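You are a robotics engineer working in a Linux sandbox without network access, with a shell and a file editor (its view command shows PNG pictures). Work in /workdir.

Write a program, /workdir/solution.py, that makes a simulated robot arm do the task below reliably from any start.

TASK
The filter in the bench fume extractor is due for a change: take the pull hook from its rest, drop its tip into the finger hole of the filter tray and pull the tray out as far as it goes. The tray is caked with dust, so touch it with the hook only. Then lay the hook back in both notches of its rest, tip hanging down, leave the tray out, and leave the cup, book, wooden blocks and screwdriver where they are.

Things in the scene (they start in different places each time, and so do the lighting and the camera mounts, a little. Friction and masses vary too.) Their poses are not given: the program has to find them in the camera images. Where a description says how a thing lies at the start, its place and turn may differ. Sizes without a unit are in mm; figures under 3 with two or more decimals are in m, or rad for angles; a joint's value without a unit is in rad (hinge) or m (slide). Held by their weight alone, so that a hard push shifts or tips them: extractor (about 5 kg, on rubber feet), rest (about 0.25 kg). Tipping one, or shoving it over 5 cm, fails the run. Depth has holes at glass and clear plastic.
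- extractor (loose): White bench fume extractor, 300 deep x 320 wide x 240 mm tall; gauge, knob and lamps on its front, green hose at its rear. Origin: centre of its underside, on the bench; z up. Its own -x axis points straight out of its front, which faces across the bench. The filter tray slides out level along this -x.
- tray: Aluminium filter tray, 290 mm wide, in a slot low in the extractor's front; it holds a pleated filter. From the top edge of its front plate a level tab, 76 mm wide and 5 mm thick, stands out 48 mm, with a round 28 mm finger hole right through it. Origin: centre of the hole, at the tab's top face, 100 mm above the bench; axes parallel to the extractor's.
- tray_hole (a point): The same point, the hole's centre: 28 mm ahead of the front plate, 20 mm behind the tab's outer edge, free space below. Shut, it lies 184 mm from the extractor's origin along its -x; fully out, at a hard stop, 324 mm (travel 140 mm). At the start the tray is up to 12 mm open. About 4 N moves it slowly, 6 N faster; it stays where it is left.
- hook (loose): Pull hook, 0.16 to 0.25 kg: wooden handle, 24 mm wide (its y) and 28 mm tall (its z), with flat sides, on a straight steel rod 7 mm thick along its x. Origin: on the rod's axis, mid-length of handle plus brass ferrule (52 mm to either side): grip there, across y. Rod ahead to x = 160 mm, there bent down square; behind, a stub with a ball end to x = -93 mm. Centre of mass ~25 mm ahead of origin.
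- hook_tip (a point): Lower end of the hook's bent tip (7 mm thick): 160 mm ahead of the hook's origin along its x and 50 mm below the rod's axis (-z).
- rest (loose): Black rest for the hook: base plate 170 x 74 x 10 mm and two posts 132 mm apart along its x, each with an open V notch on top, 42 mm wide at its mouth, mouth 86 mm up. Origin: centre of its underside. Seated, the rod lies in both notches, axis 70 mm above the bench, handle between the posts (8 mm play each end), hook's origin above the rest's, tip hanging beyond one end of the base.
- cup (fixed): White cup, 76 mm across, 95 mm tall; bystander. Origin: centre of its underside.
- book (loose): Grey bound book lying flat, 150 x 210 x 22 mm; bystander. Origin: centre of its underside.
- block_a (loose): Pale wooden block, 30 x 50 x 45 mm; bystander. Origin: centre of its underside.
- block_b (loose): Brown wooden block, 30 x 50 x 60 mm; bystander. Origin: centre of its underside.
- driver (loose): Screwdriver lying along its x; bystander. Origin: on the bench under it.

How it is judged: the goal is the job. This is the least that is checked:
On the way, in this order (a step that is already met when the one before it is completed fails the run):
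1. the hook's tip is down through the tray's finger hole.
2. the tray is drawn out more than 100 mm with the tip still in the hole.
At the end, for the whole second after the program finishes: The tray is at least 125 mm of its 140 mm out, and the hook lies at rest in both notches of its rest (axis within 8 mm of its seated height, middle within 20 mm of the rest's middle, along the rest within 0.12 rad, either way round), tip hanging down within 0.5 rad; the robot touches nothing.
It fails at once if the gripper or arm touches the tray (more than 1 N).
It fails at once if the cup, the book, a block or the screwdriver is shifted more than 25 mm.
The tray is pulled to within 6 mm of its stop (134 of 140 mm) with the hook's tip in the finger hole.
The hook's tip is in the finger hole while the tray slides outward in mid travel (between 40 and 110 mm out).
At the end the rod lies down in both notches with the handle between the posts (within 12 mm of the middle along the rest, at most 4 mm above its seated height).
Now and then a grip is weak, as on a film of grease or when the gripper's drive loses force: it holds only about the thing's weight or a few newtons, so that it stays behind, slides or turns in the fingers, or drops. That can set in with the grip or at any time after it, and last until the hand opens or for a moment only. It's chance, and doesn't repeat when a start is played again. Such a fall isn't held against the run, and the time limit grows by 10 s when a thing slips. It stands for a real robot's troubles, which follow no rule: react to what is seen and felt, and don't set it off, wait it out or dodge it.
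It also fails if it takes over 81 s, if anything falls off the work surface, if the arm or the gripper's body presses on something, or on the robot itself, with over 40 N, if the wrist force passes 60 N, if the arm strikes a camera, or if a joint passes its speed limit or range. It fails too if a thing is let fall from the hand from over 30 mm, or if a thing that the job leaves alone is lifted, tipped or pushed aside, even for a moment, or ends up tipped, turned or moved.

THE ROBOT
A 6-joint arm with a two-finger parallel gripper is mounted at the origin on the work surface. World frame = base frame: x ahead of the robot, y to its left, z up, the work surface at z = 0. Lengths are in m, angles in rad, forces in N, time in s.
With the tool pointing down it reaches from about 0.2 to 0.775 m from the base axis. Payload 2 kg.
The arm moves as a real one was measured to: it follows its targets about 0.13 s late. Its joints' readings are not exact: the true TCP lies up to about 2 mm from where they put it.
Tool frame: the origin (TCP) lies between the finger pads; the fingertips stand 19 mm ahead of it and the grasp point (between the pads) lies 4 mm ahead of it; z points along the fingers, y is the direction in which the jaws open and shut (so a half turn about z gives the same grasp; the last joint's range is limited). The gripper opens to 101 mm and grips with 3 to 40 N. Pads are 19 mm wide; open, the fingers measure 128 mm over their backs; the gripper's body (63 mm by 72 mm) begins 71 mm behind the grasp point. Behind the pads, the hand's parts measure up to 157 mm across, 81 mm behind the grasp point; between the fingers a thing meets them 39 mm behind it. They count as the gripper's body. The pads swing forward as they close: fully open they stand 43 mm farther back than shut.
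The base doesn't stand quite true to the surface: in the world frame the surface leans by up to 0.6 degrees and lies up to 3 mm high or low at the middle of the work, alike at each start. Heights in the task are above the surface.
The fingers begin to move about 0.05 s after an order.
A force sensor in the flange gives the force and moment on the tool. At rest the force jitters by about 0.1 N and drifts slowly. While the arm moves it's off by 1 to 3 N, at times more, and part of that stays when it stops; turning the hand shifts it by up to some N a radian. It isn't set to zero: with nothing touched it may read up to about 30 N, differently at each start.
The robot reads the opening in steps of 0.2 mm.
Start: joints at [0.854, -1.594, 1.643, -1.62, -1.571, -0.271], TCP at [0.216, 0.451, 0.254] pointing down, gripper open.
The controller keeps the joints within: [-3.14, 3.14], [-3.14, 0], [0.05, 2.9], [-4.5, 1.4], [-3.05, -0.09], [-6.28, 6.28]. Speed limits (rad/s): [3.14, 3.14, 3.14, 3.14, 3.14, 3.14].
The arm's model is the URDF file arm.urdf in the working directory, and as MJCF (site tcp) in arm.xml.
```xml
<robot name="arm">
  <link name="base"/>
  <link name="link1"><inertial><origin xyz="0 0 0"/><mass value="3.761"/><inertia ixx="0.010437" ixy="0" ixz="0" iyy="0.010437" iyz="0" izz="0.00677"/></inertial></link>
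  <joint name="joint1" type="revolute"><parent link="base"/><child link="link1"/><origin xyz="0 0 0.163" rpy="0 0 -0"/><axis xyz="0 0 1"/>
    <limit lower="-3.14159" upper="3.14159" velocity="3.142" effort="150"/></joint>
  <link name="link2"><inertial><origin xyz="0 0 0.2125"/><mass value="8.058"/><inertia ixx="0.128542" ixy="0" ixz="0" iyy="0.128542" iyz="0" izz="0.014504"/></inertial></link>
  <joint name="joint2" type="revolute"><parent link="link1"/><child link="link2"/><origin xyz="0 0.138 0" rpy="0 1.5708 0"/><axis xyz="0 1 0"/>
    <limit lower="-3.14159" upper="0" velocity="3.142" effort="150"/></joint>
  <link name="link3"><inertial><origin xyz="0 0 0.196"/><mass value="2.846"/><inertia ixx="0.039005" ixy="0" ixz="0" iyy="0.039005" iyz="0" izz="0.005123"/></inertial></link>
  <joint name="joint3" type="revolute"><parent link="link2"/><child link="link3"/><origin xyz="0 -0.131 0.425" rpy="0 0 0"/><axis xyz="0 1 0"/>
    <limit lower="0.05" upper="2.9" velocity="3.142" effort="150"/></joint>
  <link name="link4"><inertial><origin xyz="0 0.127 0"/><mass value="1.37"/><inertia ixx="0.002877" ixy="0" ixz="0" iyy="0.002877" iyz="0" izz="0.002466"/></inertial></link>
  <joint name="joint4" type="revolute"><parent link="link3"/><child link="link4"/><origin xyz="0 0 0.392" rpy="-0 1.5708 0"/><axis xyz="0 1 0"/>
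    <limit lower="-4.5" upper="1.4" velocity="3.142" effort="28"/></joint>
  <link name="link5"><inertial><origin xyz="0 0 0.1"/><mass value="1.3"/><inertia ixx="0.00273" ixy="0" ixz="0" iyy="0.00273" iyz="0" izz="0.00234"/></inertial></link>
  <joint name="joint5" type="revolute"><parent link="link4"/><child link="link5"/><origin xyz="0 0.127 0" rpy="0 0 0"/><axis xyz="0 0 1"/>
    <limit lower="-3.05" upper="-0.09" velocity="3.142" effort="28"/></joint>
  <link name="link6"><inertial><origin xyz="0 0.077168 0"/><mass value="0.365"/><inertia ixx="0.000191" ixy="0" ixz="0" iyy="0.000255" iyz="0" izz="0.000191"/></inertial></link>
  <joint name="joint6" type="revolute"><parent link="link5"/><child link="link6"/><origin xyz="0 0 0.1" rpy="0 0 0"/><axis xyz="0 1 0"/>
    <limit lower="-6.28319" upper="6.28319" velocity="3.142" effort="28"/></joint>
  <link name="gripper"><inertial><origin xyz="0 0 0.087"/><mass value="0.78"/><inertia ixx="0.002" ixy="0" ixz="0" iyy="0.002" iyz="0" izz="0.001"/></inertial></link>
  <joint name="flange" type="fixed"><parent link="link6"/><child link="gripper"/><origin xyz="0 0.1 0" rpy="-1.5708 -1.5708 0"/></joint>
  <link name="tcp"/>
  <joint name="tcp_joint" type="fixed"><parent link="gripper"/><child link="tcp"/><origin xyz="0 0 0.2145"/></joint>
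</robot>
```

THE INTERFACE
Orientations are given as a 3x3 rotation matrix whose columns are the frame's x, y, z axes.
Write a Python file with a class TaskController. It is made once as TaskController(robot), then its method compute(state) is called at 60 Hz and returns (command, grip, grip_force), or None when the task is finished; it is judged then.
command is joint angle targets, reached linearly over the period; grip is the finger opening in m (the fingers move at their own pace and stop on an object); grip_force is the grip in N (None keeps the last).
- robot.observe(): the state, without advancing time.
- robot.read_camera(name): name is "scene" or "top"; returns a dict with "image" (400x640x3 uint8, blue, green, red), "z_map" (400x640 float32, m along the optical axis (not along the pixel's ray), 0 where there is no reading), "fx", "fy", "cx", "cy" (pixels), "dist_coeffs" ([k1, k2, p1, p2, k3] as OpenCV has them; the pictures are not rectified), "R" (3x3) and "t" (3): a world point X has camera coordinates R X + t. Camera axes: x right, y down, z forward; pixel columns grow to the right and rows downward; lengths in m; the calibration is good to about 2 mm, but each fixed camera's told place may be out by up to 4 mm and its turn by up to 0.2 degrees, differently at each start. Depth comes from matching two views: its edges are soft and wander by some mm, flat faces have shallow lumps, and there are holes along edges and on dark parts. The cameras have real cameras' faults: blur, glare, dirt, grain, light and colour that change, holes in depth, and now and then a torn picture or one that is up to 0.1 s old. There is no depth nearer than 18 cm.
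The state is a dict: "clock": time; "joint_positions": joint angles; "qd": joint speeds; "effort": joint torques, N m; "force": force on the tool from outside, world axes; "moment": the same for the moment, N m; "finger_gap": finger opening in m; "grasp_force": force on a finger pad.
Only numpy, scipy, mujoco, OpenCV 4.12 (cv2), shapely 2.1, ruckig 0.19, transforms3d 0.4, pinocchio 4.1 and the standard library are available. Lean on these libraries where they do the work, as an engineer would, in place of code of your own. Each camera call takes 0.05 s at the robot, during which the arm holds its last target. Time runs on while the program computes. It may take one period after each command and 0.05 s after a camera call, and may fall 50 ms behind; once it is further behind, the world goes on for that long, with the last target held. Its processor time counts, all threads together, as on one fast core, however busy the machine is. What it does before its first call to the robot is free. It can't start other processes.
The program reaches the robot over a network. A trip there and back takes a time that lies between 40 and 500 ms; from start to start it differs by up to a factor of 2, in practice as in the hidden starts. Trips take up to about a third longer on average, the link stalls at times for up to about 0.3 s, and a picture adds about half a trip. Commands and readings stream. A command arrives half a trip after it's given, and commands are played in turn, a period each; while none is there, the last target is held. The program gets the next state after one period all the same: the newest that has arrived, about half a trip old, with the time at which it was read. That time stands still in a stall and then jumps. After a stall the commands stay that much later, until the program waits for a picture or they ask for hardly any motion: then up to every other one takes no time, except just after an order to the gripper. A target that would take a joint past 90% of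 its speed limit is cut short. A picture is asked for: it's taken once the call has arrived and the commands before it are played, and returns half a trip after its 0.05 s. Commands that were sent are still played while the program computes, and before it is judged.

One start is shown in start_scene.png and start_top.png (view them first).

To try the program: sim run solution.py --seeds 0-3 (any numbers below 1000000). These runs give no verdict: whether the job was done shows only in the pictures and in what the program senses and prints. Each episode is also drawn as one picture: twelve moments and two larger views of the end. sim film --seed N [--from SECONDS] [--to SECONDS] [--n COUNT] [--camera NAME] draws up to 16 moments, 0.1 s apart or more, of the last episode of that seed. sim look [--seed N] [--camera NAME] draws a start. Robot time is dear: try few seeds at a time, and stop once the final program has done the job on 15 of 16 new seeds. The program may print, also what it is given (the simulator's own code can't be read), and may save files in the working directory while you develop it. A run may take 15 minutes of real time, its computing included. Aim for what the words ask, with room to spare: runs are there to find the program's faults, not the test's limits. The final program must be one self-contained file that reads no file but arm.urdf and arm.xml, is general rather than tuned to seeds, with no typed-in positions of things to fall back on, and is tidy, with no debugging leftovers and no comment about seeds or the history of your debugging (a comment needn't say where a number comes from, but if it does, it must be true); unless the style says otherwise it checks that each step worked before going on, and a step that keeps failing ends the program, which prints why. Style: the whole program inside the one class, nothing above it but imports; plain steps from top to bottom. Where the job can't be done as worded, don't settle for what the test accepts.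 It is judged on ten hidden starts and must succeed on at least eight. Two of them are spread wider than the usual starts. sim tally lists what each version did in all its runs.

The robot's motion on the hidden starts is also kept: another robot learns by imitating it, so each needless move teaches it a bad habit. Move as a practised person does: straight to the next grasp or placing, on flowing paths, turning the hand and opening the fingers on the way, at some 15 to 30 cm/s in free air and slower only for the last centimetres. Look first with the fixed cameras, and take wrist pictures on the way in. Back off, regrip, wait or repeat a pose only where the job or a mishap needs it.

```bash
cd /workdir; ls -la; cat arm.xml; sim --help; nproc
```

View /workdir/start_scene.png

View /workdir/start_top.png

```text
total 648
drwxr-xr-x  3 agent agent   4096 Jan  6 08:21 .
drwxr-xr-x 23 root  root    4096 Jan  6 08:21 ..
-rw-r--r--  1 agent agent   2854 Jan  1  1970 arm.urdf
-rw-r--r--  1 agent agent   1909 Jan  1  1970 arm.xml
drwxr-xr-x  2 agent agent   4096 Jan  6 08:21 pics
-rw-r--r--  1 agent agent 363059 Jan  1  1970 start_scene.png
-rw-r--r--  1 agent agent 276789 Jan  1  1970 start_top.png
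<mujoco model="arm">
  <compiler angle="radian" eulerseq="XYZ"/>
  <worldbody>
    <body name="link1" pos="0 0 0.163" euler="0 0 -0">
      <joint name="joint1" axis="0 0 1" range="-3.14159 3.14159" armature="2.91"/>
      <inertial pos="0 0 0" mass="3.761" fullinertia="0.010437 0.010437 0.00677 0 0 0"/>
      <body name="link2" pos="0 0.138 0" euler="0 1.5708 0">
        <joint name="joint2" axis="0 1 0" range="-3.14159 0" armature="2.91"/>
        <inertial pos="0 0 0.2125" mass="8.058" fullinertia="0.128542 0.128542 0.014504 0 0 0"/>
        <body name="link3" pos="0 -0.131 0.425" euler="0 0 0">
          <joint name="joint3" axis="0 1 0" range="0.05 2.9" armature="2.58"/>
          <inertial pos="0 0 0.196" mass="2.846" fullinertia="0.039005 0.039005 0.005123 0 0 0"/>
          <body name="link4" pos="0 0 0.392" euler="-0 1.5708 0">
            <joint name="joint4" axis="0 1 0" range="-4.5 1.4" armature="0.302"/>
            <inertial pos="0 0.127 0" mass="1.37" fullinertia="0.002877 0.002877 0.002466 0 0 0"/>
            <body name="link5" pos="0 0.127 0" euler="0 0 0">
              <joint name="joint5" axis="0 0 1" range="-3.05 -0.09" armature="0.297"/>
              <inertial pos="0 0 0.1" mass="1.3" fullinertia="0.00273 0.00273 0.00234 0 0 0"/>
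              <body name="link6" pos="0 0 0.1" euler="0 0 0">
                <joint name="joint6" axis="0 1 0" range="-6.28319 6.28319" armature="0.292"/>
                <inertial pos="0 0.077168 0" mass="0.365" fullinertia="0.000191 0.000255 0.000191 0 0 0"/>
                <body name="gripper" pos="0 0.1 0" euler="-1.5708 -1.5708 0">
                  <inertial pos="0 0 0.087" mass="0.78" diaginertia="0.002 0.002 0.001"/>
                  <site name="tcp" pos="0 0 0.2145"/>
                </body>
              </body>
            </body>
          </body>
        </body>
      </body>
    </body>
  </worldbody>
</mujoco>usage: sim [-h] {run,look,film,tally} ...

positional arguments:
  {run,look,film,tally}

options:
  -h, --help            show this help message and exit
4
```

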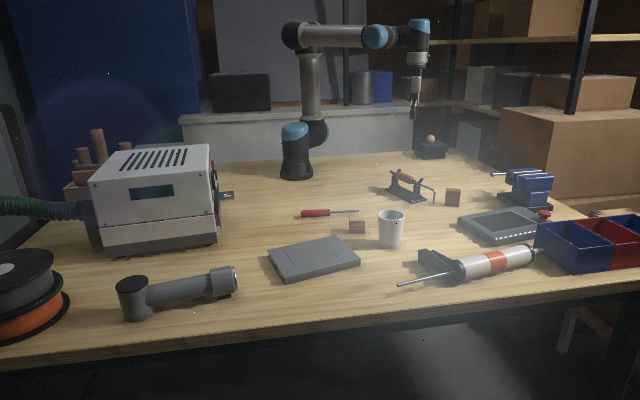

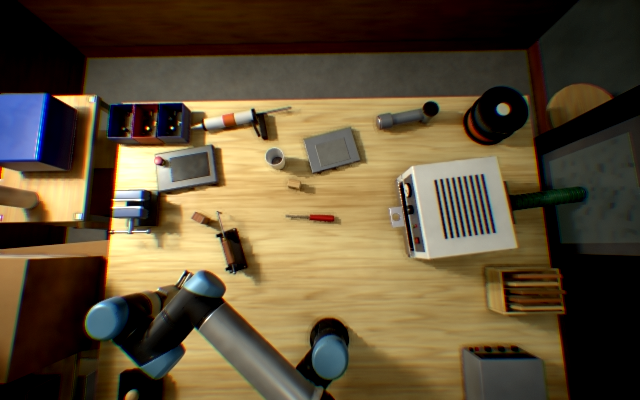

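```bash
cd /workdir; for c in run look film tally; do sim $c -h; done; cat arm.urdf | head -5; ls pics; python3 -c "import matplotlib; print('mpl')"; python3 -V; sim tally
```

```text
usage: sim run [-h] [--seeds SEEDS] [--film] program

positional arguments:
  program

options:
  -h, --help     show this help message and exit
  --seeds SEEDS
  --film
usage: sim look [-h] [--seed SEED] [--camera CAMERA]

options:
  -h, --help       show this help message and exit
  --seed SEED
  --camera CAMERA
usage: sim film [-h] [--seed SEED] [--from START] [--to STOP] [--n N]
                [--camera CAMERA]

options:
  -h, --help       show this help message and exit
  --seed SEED
  --from START
  --to STOP
  --n N
  --camera CAMERA
usage: sim tally [-h] [program]

positional arguments:
  program

options:
  -h, --help  show this help message and exit
<robot name="arm">
  <link name="base"/>
  <link name="link1"><inertial><origin xyz="0 0 0"/><mass value="3.761"/><inertia ixx="0.010437" ixy="0" ixz="0" iyy="0.010437" iyz="0" izz="0.00677"/></inertial></link>
  <joint name="joint1" type="revolute"><parent link="base"/><child link="link1"/><origin xyz="0 0 0.163" rpy="0 0 -0"/><axis xyz="0 0 1"/>
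    <limit lower="-3.14159" upper="3.14159" velocity="3.142" effort="150"/></joint>
Python 3.13.15
no runs yet
Traceback (most recent call last):
  File "<string>", line 1, in <module>
    import matplotlib; print('mpl')
    ^^^^^^^^^^^^^^^^^
ModuleNotFoundError: No module named 'matplotlib'
```

```bash
cd /workdir; mkdir -p data; cat > cap.py <<'E'
import numpy as np, pickle, time, os
class TaskController:
    def __init__(s, robot):
        s.r=robot
    def compute(s, st):
        out={'st':st,'top':[],'scene':[],'t':[]}
        for i in range(3):
            for n in ('top','scene'):
                out[n].append(s.r.read_camera(n)); out['t'].append(s.r.observe()['clock'])
        k=len(os.listdir('/workdir/data'))
        pickle.dump(out,open('/workdir/data/c_%d.pkl'%time.time_ns(),'wb'))
        print(st,out['t'])
        return None
E
time sim run cap.py --seeds 0-7; ls data pics
```

```text
seed 0: ran (3.56 s)
  peaks (forces smoothed over 0.04 s; joint_speed as a share of its limit): {'wrist_N': 0.02, 'joint_speed': 0.0}
  printed:
    {'clock': 0.0, 'joint_positions': array([ 0.85368 , -1.593912,  1.643436, -1.620288, -1.5708  , -0.271356]), 'qd': array([ 1.33831355e-03, -1.08332646e-03, -3.26790383e-03, -8.63999637e-04,
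           -2.49512003e-03,  8.84699504e-05]), 'effort': array([-7.64422600e-02, -2.11141562e+01, -2.25310687e+01, -2.41653899e+00,
            3.76195106e-03,  3.28411007e-03]), 'force': array([ 3.46670364,  5.95442149, -9.92845462]), 'moment': array([ 0.13919663, -0.19112067, -0.06538566]), 'grasp_force': 0.0, 'finger_gap': 0.1008} [0.275, 0.65, 1.025, 1.4083, 1.7833, 2.15]
seed 1: ran (2.95 s)
  peaks (forces smoothed over 0.04 s; joint_speed as a share of its limit): {'wrist_N': 0.02, 'joint_speed': 0.0}
  printed:
    {'clock': 0.0, 'joint_positions': array([ 0.853704, -1.593888,  1.6434  , -1.620312, -1.570788, -0.271284]), 'qd': array([-0.00074192,  0.00038309, -0.00282423,  0.00026278,  0.00329351,
            0.00271324]), 'effort': array([-7.46690572e-02, -2.11248787e+01, -2.25270217e+01, -2.41532465e+00,
            1.27977977e-02,  7.62797188e-03]), 'force': array([ 0.69094823, -6.18173369, -2.57381736]), 'moment': array([-0.05755623,  0.02928324, -0.07558763]), 'grasp_force': 0.0, 'finger_gap': 0.1008} [0.2, 0.475, 0.75, 1.0167, 1.3, 1.575]
seed 2: ran (2.88 s)
  peaks (forces smoothed over 0.04 s; joint_speed as a share of its limit): {'wrist_N': 0.02, 'joint_speed': 0.0}
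  printed:
    {'clock': 0.0, 'joint_positions': array([ 0.85374 , -1.593888,  1.643424, -1.6203  , -1.570824, -0.271272]), 'qd': array([-0.00111705, -0.00149507,  0.00165752,  0.00147334,  0.0018359 ,
           -0.00212346]), 'effort': array([-7.64128850e-02, -2.11320865e+01, -2.25313883e+01, -2.41670200e+00,
            4.50391529e-03, -5.87681824e-03]), 'force': array([-0.26553145, -1.94025292, -8.65478132]), 'moment': array([ 0.08456457,  0.11210687, -0.02688208]), 'grasp_force': 0.0, 'finger_gap': 0.1008} [0.2, 0.4583, 0.725, 0.9917, 1.25, 1.5167]
seed 3: ran (3.08 s)
  peaks (forces smoothed over 0.04 s; joint_speed as a share of its limit): {'wrist_N': 0.02, 'joint_speed': 0.0}
  printed:
    {'clock': 0.0, 'joint_positions': array([ 0.853716, -1.593888,  1.6434  , -1.6203  , -1.570764, -0.271296]), 'qd': array([-1.61244787e-03,  1.35581773e-03,  7.37750480e-05,  2.07214720e-03,
           -5.81111113e-04, -1.41703478e-03]), 'effort': array([-8.32567261e-02, -2.11441964e+01, -2.25332304e+01, -2.40752826e+00,
            8.36253381e-03, -1.15930128e-03]), 'force': array([2.96411859, 0.3278922 , 0.94053668]), 'moment': array([ 0.00564705, -0.04190296, -0.01414982]), 'grasp_force': 0.0, 'finger_gap': 0.1008} [0.2083, 0.5, 0.8, 1.1, 1.4, 1.6917]
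seed 4: ran (3.36 s)
  peaks (forces smoothed over 0.04 s; joint_speed as a share of its limit): {'wrist_N': 0.02, 'joint_speed': 0.0}
  printed:
    {'clock': 0.0, 'joint_positions': array([ 0.853704, -1.593888,  1.643412, -1.620276, -1.570788, -0.271308]), 'qd': array([-0.00049473,  0.00056514, -0.00111107, -0.00095478, -0.00137527,
            0.00080403]), 'effort': array([-7.78389166e-02, -2.11384310e+01, -2.25332671e+01, -2.41345933e+00,
           -2.80884027e-03, -4.46129356e-03]), 'force': array([-7.76239467, -0.95835116, -2.17032339]), 'moment': array([-0.00370422,  0.23897034, -0.08269305]), 'grasp_force': 0.0, 'finger_gap': 0.1008} [0.25, 0.6, 0.9417, 1.2833, 1.625, 1.9667]
seed 5: ran (3.25 s)
  peaks (forces smoothed over 0.04 s; joint_speed as a share of its limit): {'wrist_N': 0.02, 'joint_speed': 0.0}
  printed:
    {'clock': 0.0, 'joint_positions': array([ 0.853716, -1.593912,  1.643412, -1.620336, -1.570788, -0.271332]), 'qd': array([ 6.51458465e-04,  3.02757472e-03, -1.72200245e-03, -2.29692745e-03,
            9.40278643e-04,  4.11724164e-05]), 'effort': array([-7.70300977e-02, -2.11534176e+01, -2.25414572e+01, -2.40969050e+00,
           -5.00349365e-03,  3.82020475e-03]), 'force': array([ 1.06780233, -6.89634047, -1.45502663]), 'moment': array([-0.42034327, -0.12651897,  0.28403498]), 'grasp_force': 0.0, 'finger_gap': 0.1008} [0.2333, 0.5583, 0.8833, 1.2083, 1.5333, 1.8583]
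seed 6: ran (3.42 s)
  peaks (forces smoothed over 0.04 s; joint_speed as a share of its limit): {'wrist_N': 0.02, 'joint_speed': 0.0}
  printed:
    {'clock': 0.0, 'joint_positions': array([ 0.85368 , -1.593912,  1.6434  , -1.620312, -1.570824, -0.271272]), 'qd': array([-1.79216540e-03,  2.44637175e-03, -3.38182728e-05, -1.19229806e-03,
           -9.50566311e-04,  1.02845627e-03]), 'effort': array([-8.03815947e-02, -2.11392940e+01, -2.25319293e+01, -2.40579649e+00,
            1.23295651e-02,  3.66972978e-03]), 'force': array([-2.8156229 ,  8.14873627,  0.84852031]), 'moment': array([0.2144194 , 0.06518682, 0.04075377]), 'grasp_force': 0.0, 'finger_gap': 0.1008} [0.25, 0.6, 0.9583, 1.3083, 1.6583, 2.0167]
seed 7: ran (3.81 s)
  peaks (forces smoothed over 0.04 s; joint_speed as a share of its limit): {'wrist_N': 0.02, 'joint_speed': 0.0}
  printed:
    {'clock': 0.0, 'joint_positions': array([ 0.853692, -1.593888,  1.6434  , -1.620348, -1.570788, -0.27132 ]), 'qd': array([-1.36551223e-03, -3.35594230e-05, -9.64891932e-05,  6.58890030e-04,
            2.50751122e-03, -1.65037540e-03]), 'effort': array([-7.80512403e-02, -2.11300748e+01, -2.25385570e+01, -2.39799832e+00,
           -1.76159523e-03, -1.13582808e-02]), 'force': array([ 1.75692089, -5.68081749,  0.54476125]), 'moment': array([-0.1177982 , -0.04033879, -0.00789833]), 'grasp_force': 0.0, 'finger_gap': 0.1008} [0.2917, 0.7083, 1.125, 1.55, 1.9667, 2.3833]
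8 run
data:
c_1799223744390873725.pkl
c_1799223744568501499.pkl
c_1799223744589988681.pkl
c_1799223745498339535.pkl
c_1799223754560877289.pkl
c_1799223754685853865.pkl
c_1799223754732278395.pkl
c_1799223755989003217.pkl

pics:

real	0m21.379s
user	0m0.027s
sys	0m0.012s
```

```bash
cd /workdir; cat > common.py <<'E'
import numpy as np, pickle, glob, cv2
np.set_printoptions(precision=4,suppress=True,linewidth=160)
def load(): return [pickle.load(open(f,'rb')) for f in sorted(glob.glob('data/c_*.pkl'))]
def cloud(c):
    K=np.array([[c['fx'],0,c['cx']],[0,c['fy'],c['cy']],[0,0,1]])
    u,v=np.meshgrid(np.arange(640.),np.arange(400.))
    p=cv2.undistortPointsIter(np.stack([u,v],-1).reshape(-1,1,2),K,np.array(c['dist_coeffs']),None,None,(3,20,1e-6)).reshape(400,640,2)
    P=np.dstack([p,np.ones((400,640))])*c['z_map'][...,None]
    return (P-c['t'])@np.array(c['R'])
E
python3 -c "
from common import *
D=load()
for d in D:
  print(d['st']['force'])
  for n in ('top','scene'):
    c=d[n][0]; print(n,c['fx'],c['fy'],c['cx'],c['cy'],c['dist_coeffs'],-c['R'].T@c['t'],c['R'][2])
cv2.imwrite('a.png',np.vstack([np.hstack([D[i*2+j]['top'][0]['image'] for j in range(2)]) for i in range(4)]))
cv2.imwrite('b.png',np.vstack([np.hstack([D[i*2+j]['scene'][0]['image'] for j in range(2)]) for i in range(4)]))
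"
```

View /workdir/a.png

View /workdir/b.png

```text
[2.9641 0.3279 0.9405]
top 291.7277777777778 291.7277777777778 318.5 200.09444444444443 [0. 0. 0. 0. 0.] [0.3736 0.0308 1.2383] [ 0.1309  0.0015 -0.9914]
scene 384.2166666666667 384.0944444444445 321.66666666666663 199.23888888888888 [ 0.0076 -0.0499 -0.0001 -0.0005  0.0331] [ 1.6424 -0.1075  0.5252] [-0.9266  0.1151 -0.3579]
[ 0.6909 -6.1817 -2.5738]
top 291.7277777777778 291.7277777777778 318.5 200.09444444444443 [0. 0. 0. 0. 0.] [0.3483 0.0619 1.2058] [ 0.1767 -0.0309 -0.9838]
scene 384.2166666666667 384.0944444444445 321.66666666666663 199.23888888888888 [ 0.0076 -0.0499 -0.0001 -0.0005  0.0331] [ 1.6362 -0.1113  0.5305] [-0.9117  0.12   -0.3929]
[-0.2655 -1.9403 -8.6548]
top 291.7277777777778 291.7277777777778 318.5 200.09444444444443 [0. 0. 0. 0. 0.] [0.3443 0.0342 1.205 ] [ 0.1702  0.0245 -0.9851]
scene 384.2166666666667 384.0944444444445 321.66666666666663 199.23888888888888 [ 0.0076 -0.0499 -0.0001 -0.0005  0.0331] [ 1.6261 -0.1069  0.5247] [-0.9214  0.1348 -0.3644]
[ 3.4667  5.9544 -9.9285]
top 291.7277777777778 291.7277777777778 318.5 200.09444444444443 [0. 0. 0. 0. 0.] [0.3465 0.0421 1.2225] [ 0.1716 -0.0043 -0.9852]
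scene 384.2166666666667 384.0944444444445 321.66666666666663 199.23888888888888 [ 0.0076 -0.0499 -0.0001 -0.0005  0.0331] [ 1.6529 -0.1315  0.5282] [-0.9184  0.1351 -0.372 ]
[ 1.0678 -6.8963 -1.455 ]
top 291.7277777777778 291.7277777777778 318.5 200.09444444444443 [0. 0. 0. 0. 0.] [0.3512 0.0418 1.2377] [ 0.1619 -0.0123 -0.9867]
scene 384.2166666666667 384.0944444444445 321.66666666666663 199.23888888888888 [ 0.0076 -0.0499 -0.0001 -0.0005  0.0331] [ 1.6641 -0.1116  0.5255] [-0.9276  0.1179 -0.3545]
[-2.8156  8.1487  0.8485]
top 291.7277777777778 291.7277777777778 318.5 200.09444444444443 [0. 0. 0. 0. 0.] [0.3437 0.046  1.203 ] [ 0.1902 -0.0154 -0.9816]
scene 384.2166666666667 384.0944444444445 321.66666666666663 199.23888888888888 [ 0.0076 -0.0499 -0.0001 -0.0005  0.0331] [ 1.6545 -0.1052  0.5333] [-0.9203  0.116  -0.3737]
[-7.7624 -0.9584 -2.1703]
top 291.7277777777778 291.7277777777778 318.5 200.09444444444443 [0. 0. 0. 0. 0.] [0.3646 0.0332 1.2306] [ 0.1714 -0.0058 -0.9852]
scene 384.2166666666667 384.0944444444445 321.66666666666663 199.23888888888888 [ 0.0076 -0.0499 -0.0001 -0.0005  0.0331] [ 1.6661 -0.1163  0.5177] [-0.9341  0.1212 -0.3358]
[ 1.7569 -5.6808  0.5448]
top 291.7277777777778 291.7277777777778 318.5 200.09444444444443 [0. 0. 0. 0. 0.] [0.3337 0.0422 1.214 ] [ 0.1873  0.0111 -0.9822]
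scene 384.2166666666667 384.0944444444445 321.66666666666663 199.23888888888888 [ 0.0076 -0.0499 -0.0001 -0.0005  0.0331] [ 1.6286 -0.1268  0.5048] [-0.9209  0.1352 -0.3657]
```

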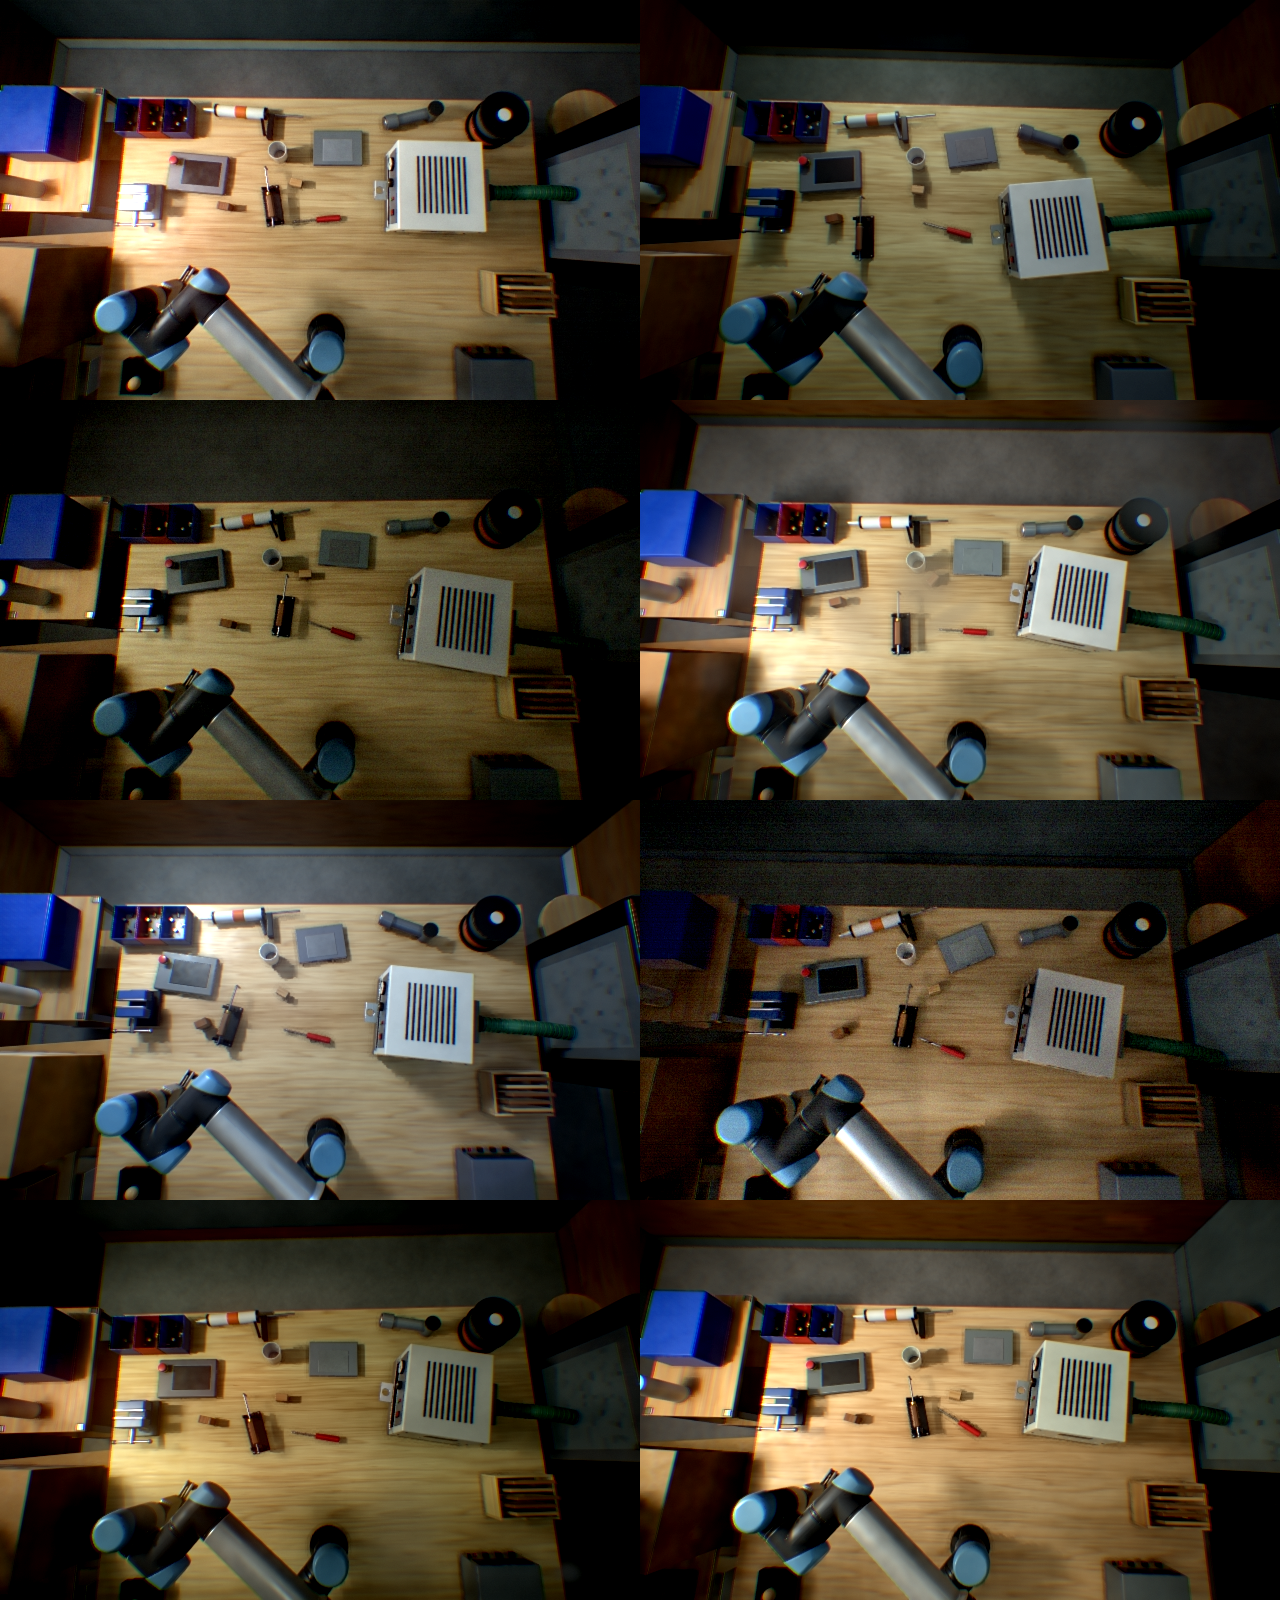

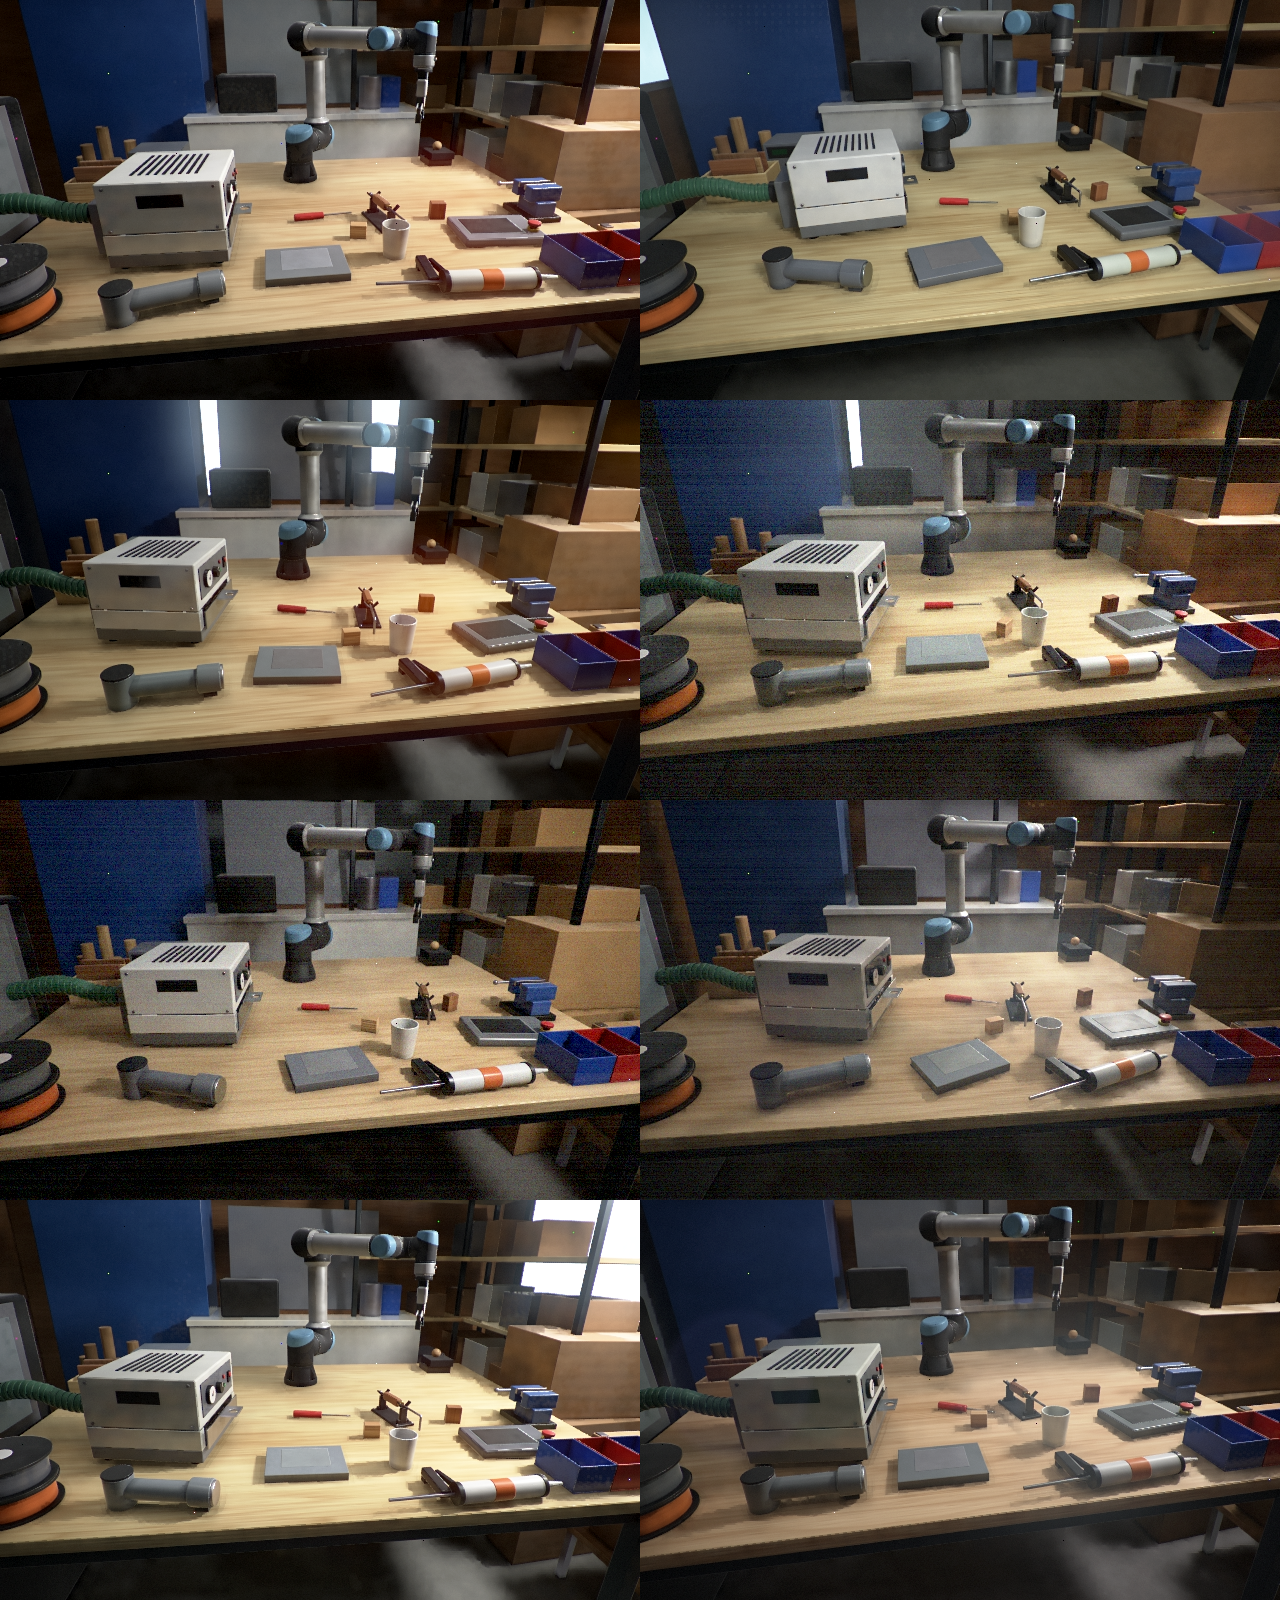

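```bash
cd /workdir; cat > v1.py <<'E'
from common import *
D=load()
def col(z,lo,hi,valid):
    im=cv2.applyColorMap(np.clip((z-lo)/(hi-lo)*255,0,255).astype('u1'),cv2.COLORMAP_TURBO); im[~valid]=0; return im
rows=[]
for i in (0,2,4):
    c=D[i]['top'][0]; P=cloud(c); s=(slice(120,280),slice(190,520))
    rows.append(np.hstack([cv2.resize(x[s],None,fx=3,fy=3,interpolation=0) for x in (c['image'],col(P[...,2],-.02,.26,c['z_map']>0))]))
cv2.imwrite('a.png',np.vstack(rows))
rows=[]
for i in (0,2,4):
    c=D[i]['scene'][0]; P=cloud(c); s=(slice(120,280),slice(130,460))
    rows.append(np.hstack([cv2.resize(x[s],None,fx=3,fy=3,interpolation=0) for x in (c['image'],col(P[...,2],-.02,.26,c['z_map']>0))]))
cv2.imwrite('b.png',np.vstack(rows))
E
python3 v1.py
```

View /workdir/a.png

View /workdir/b.png

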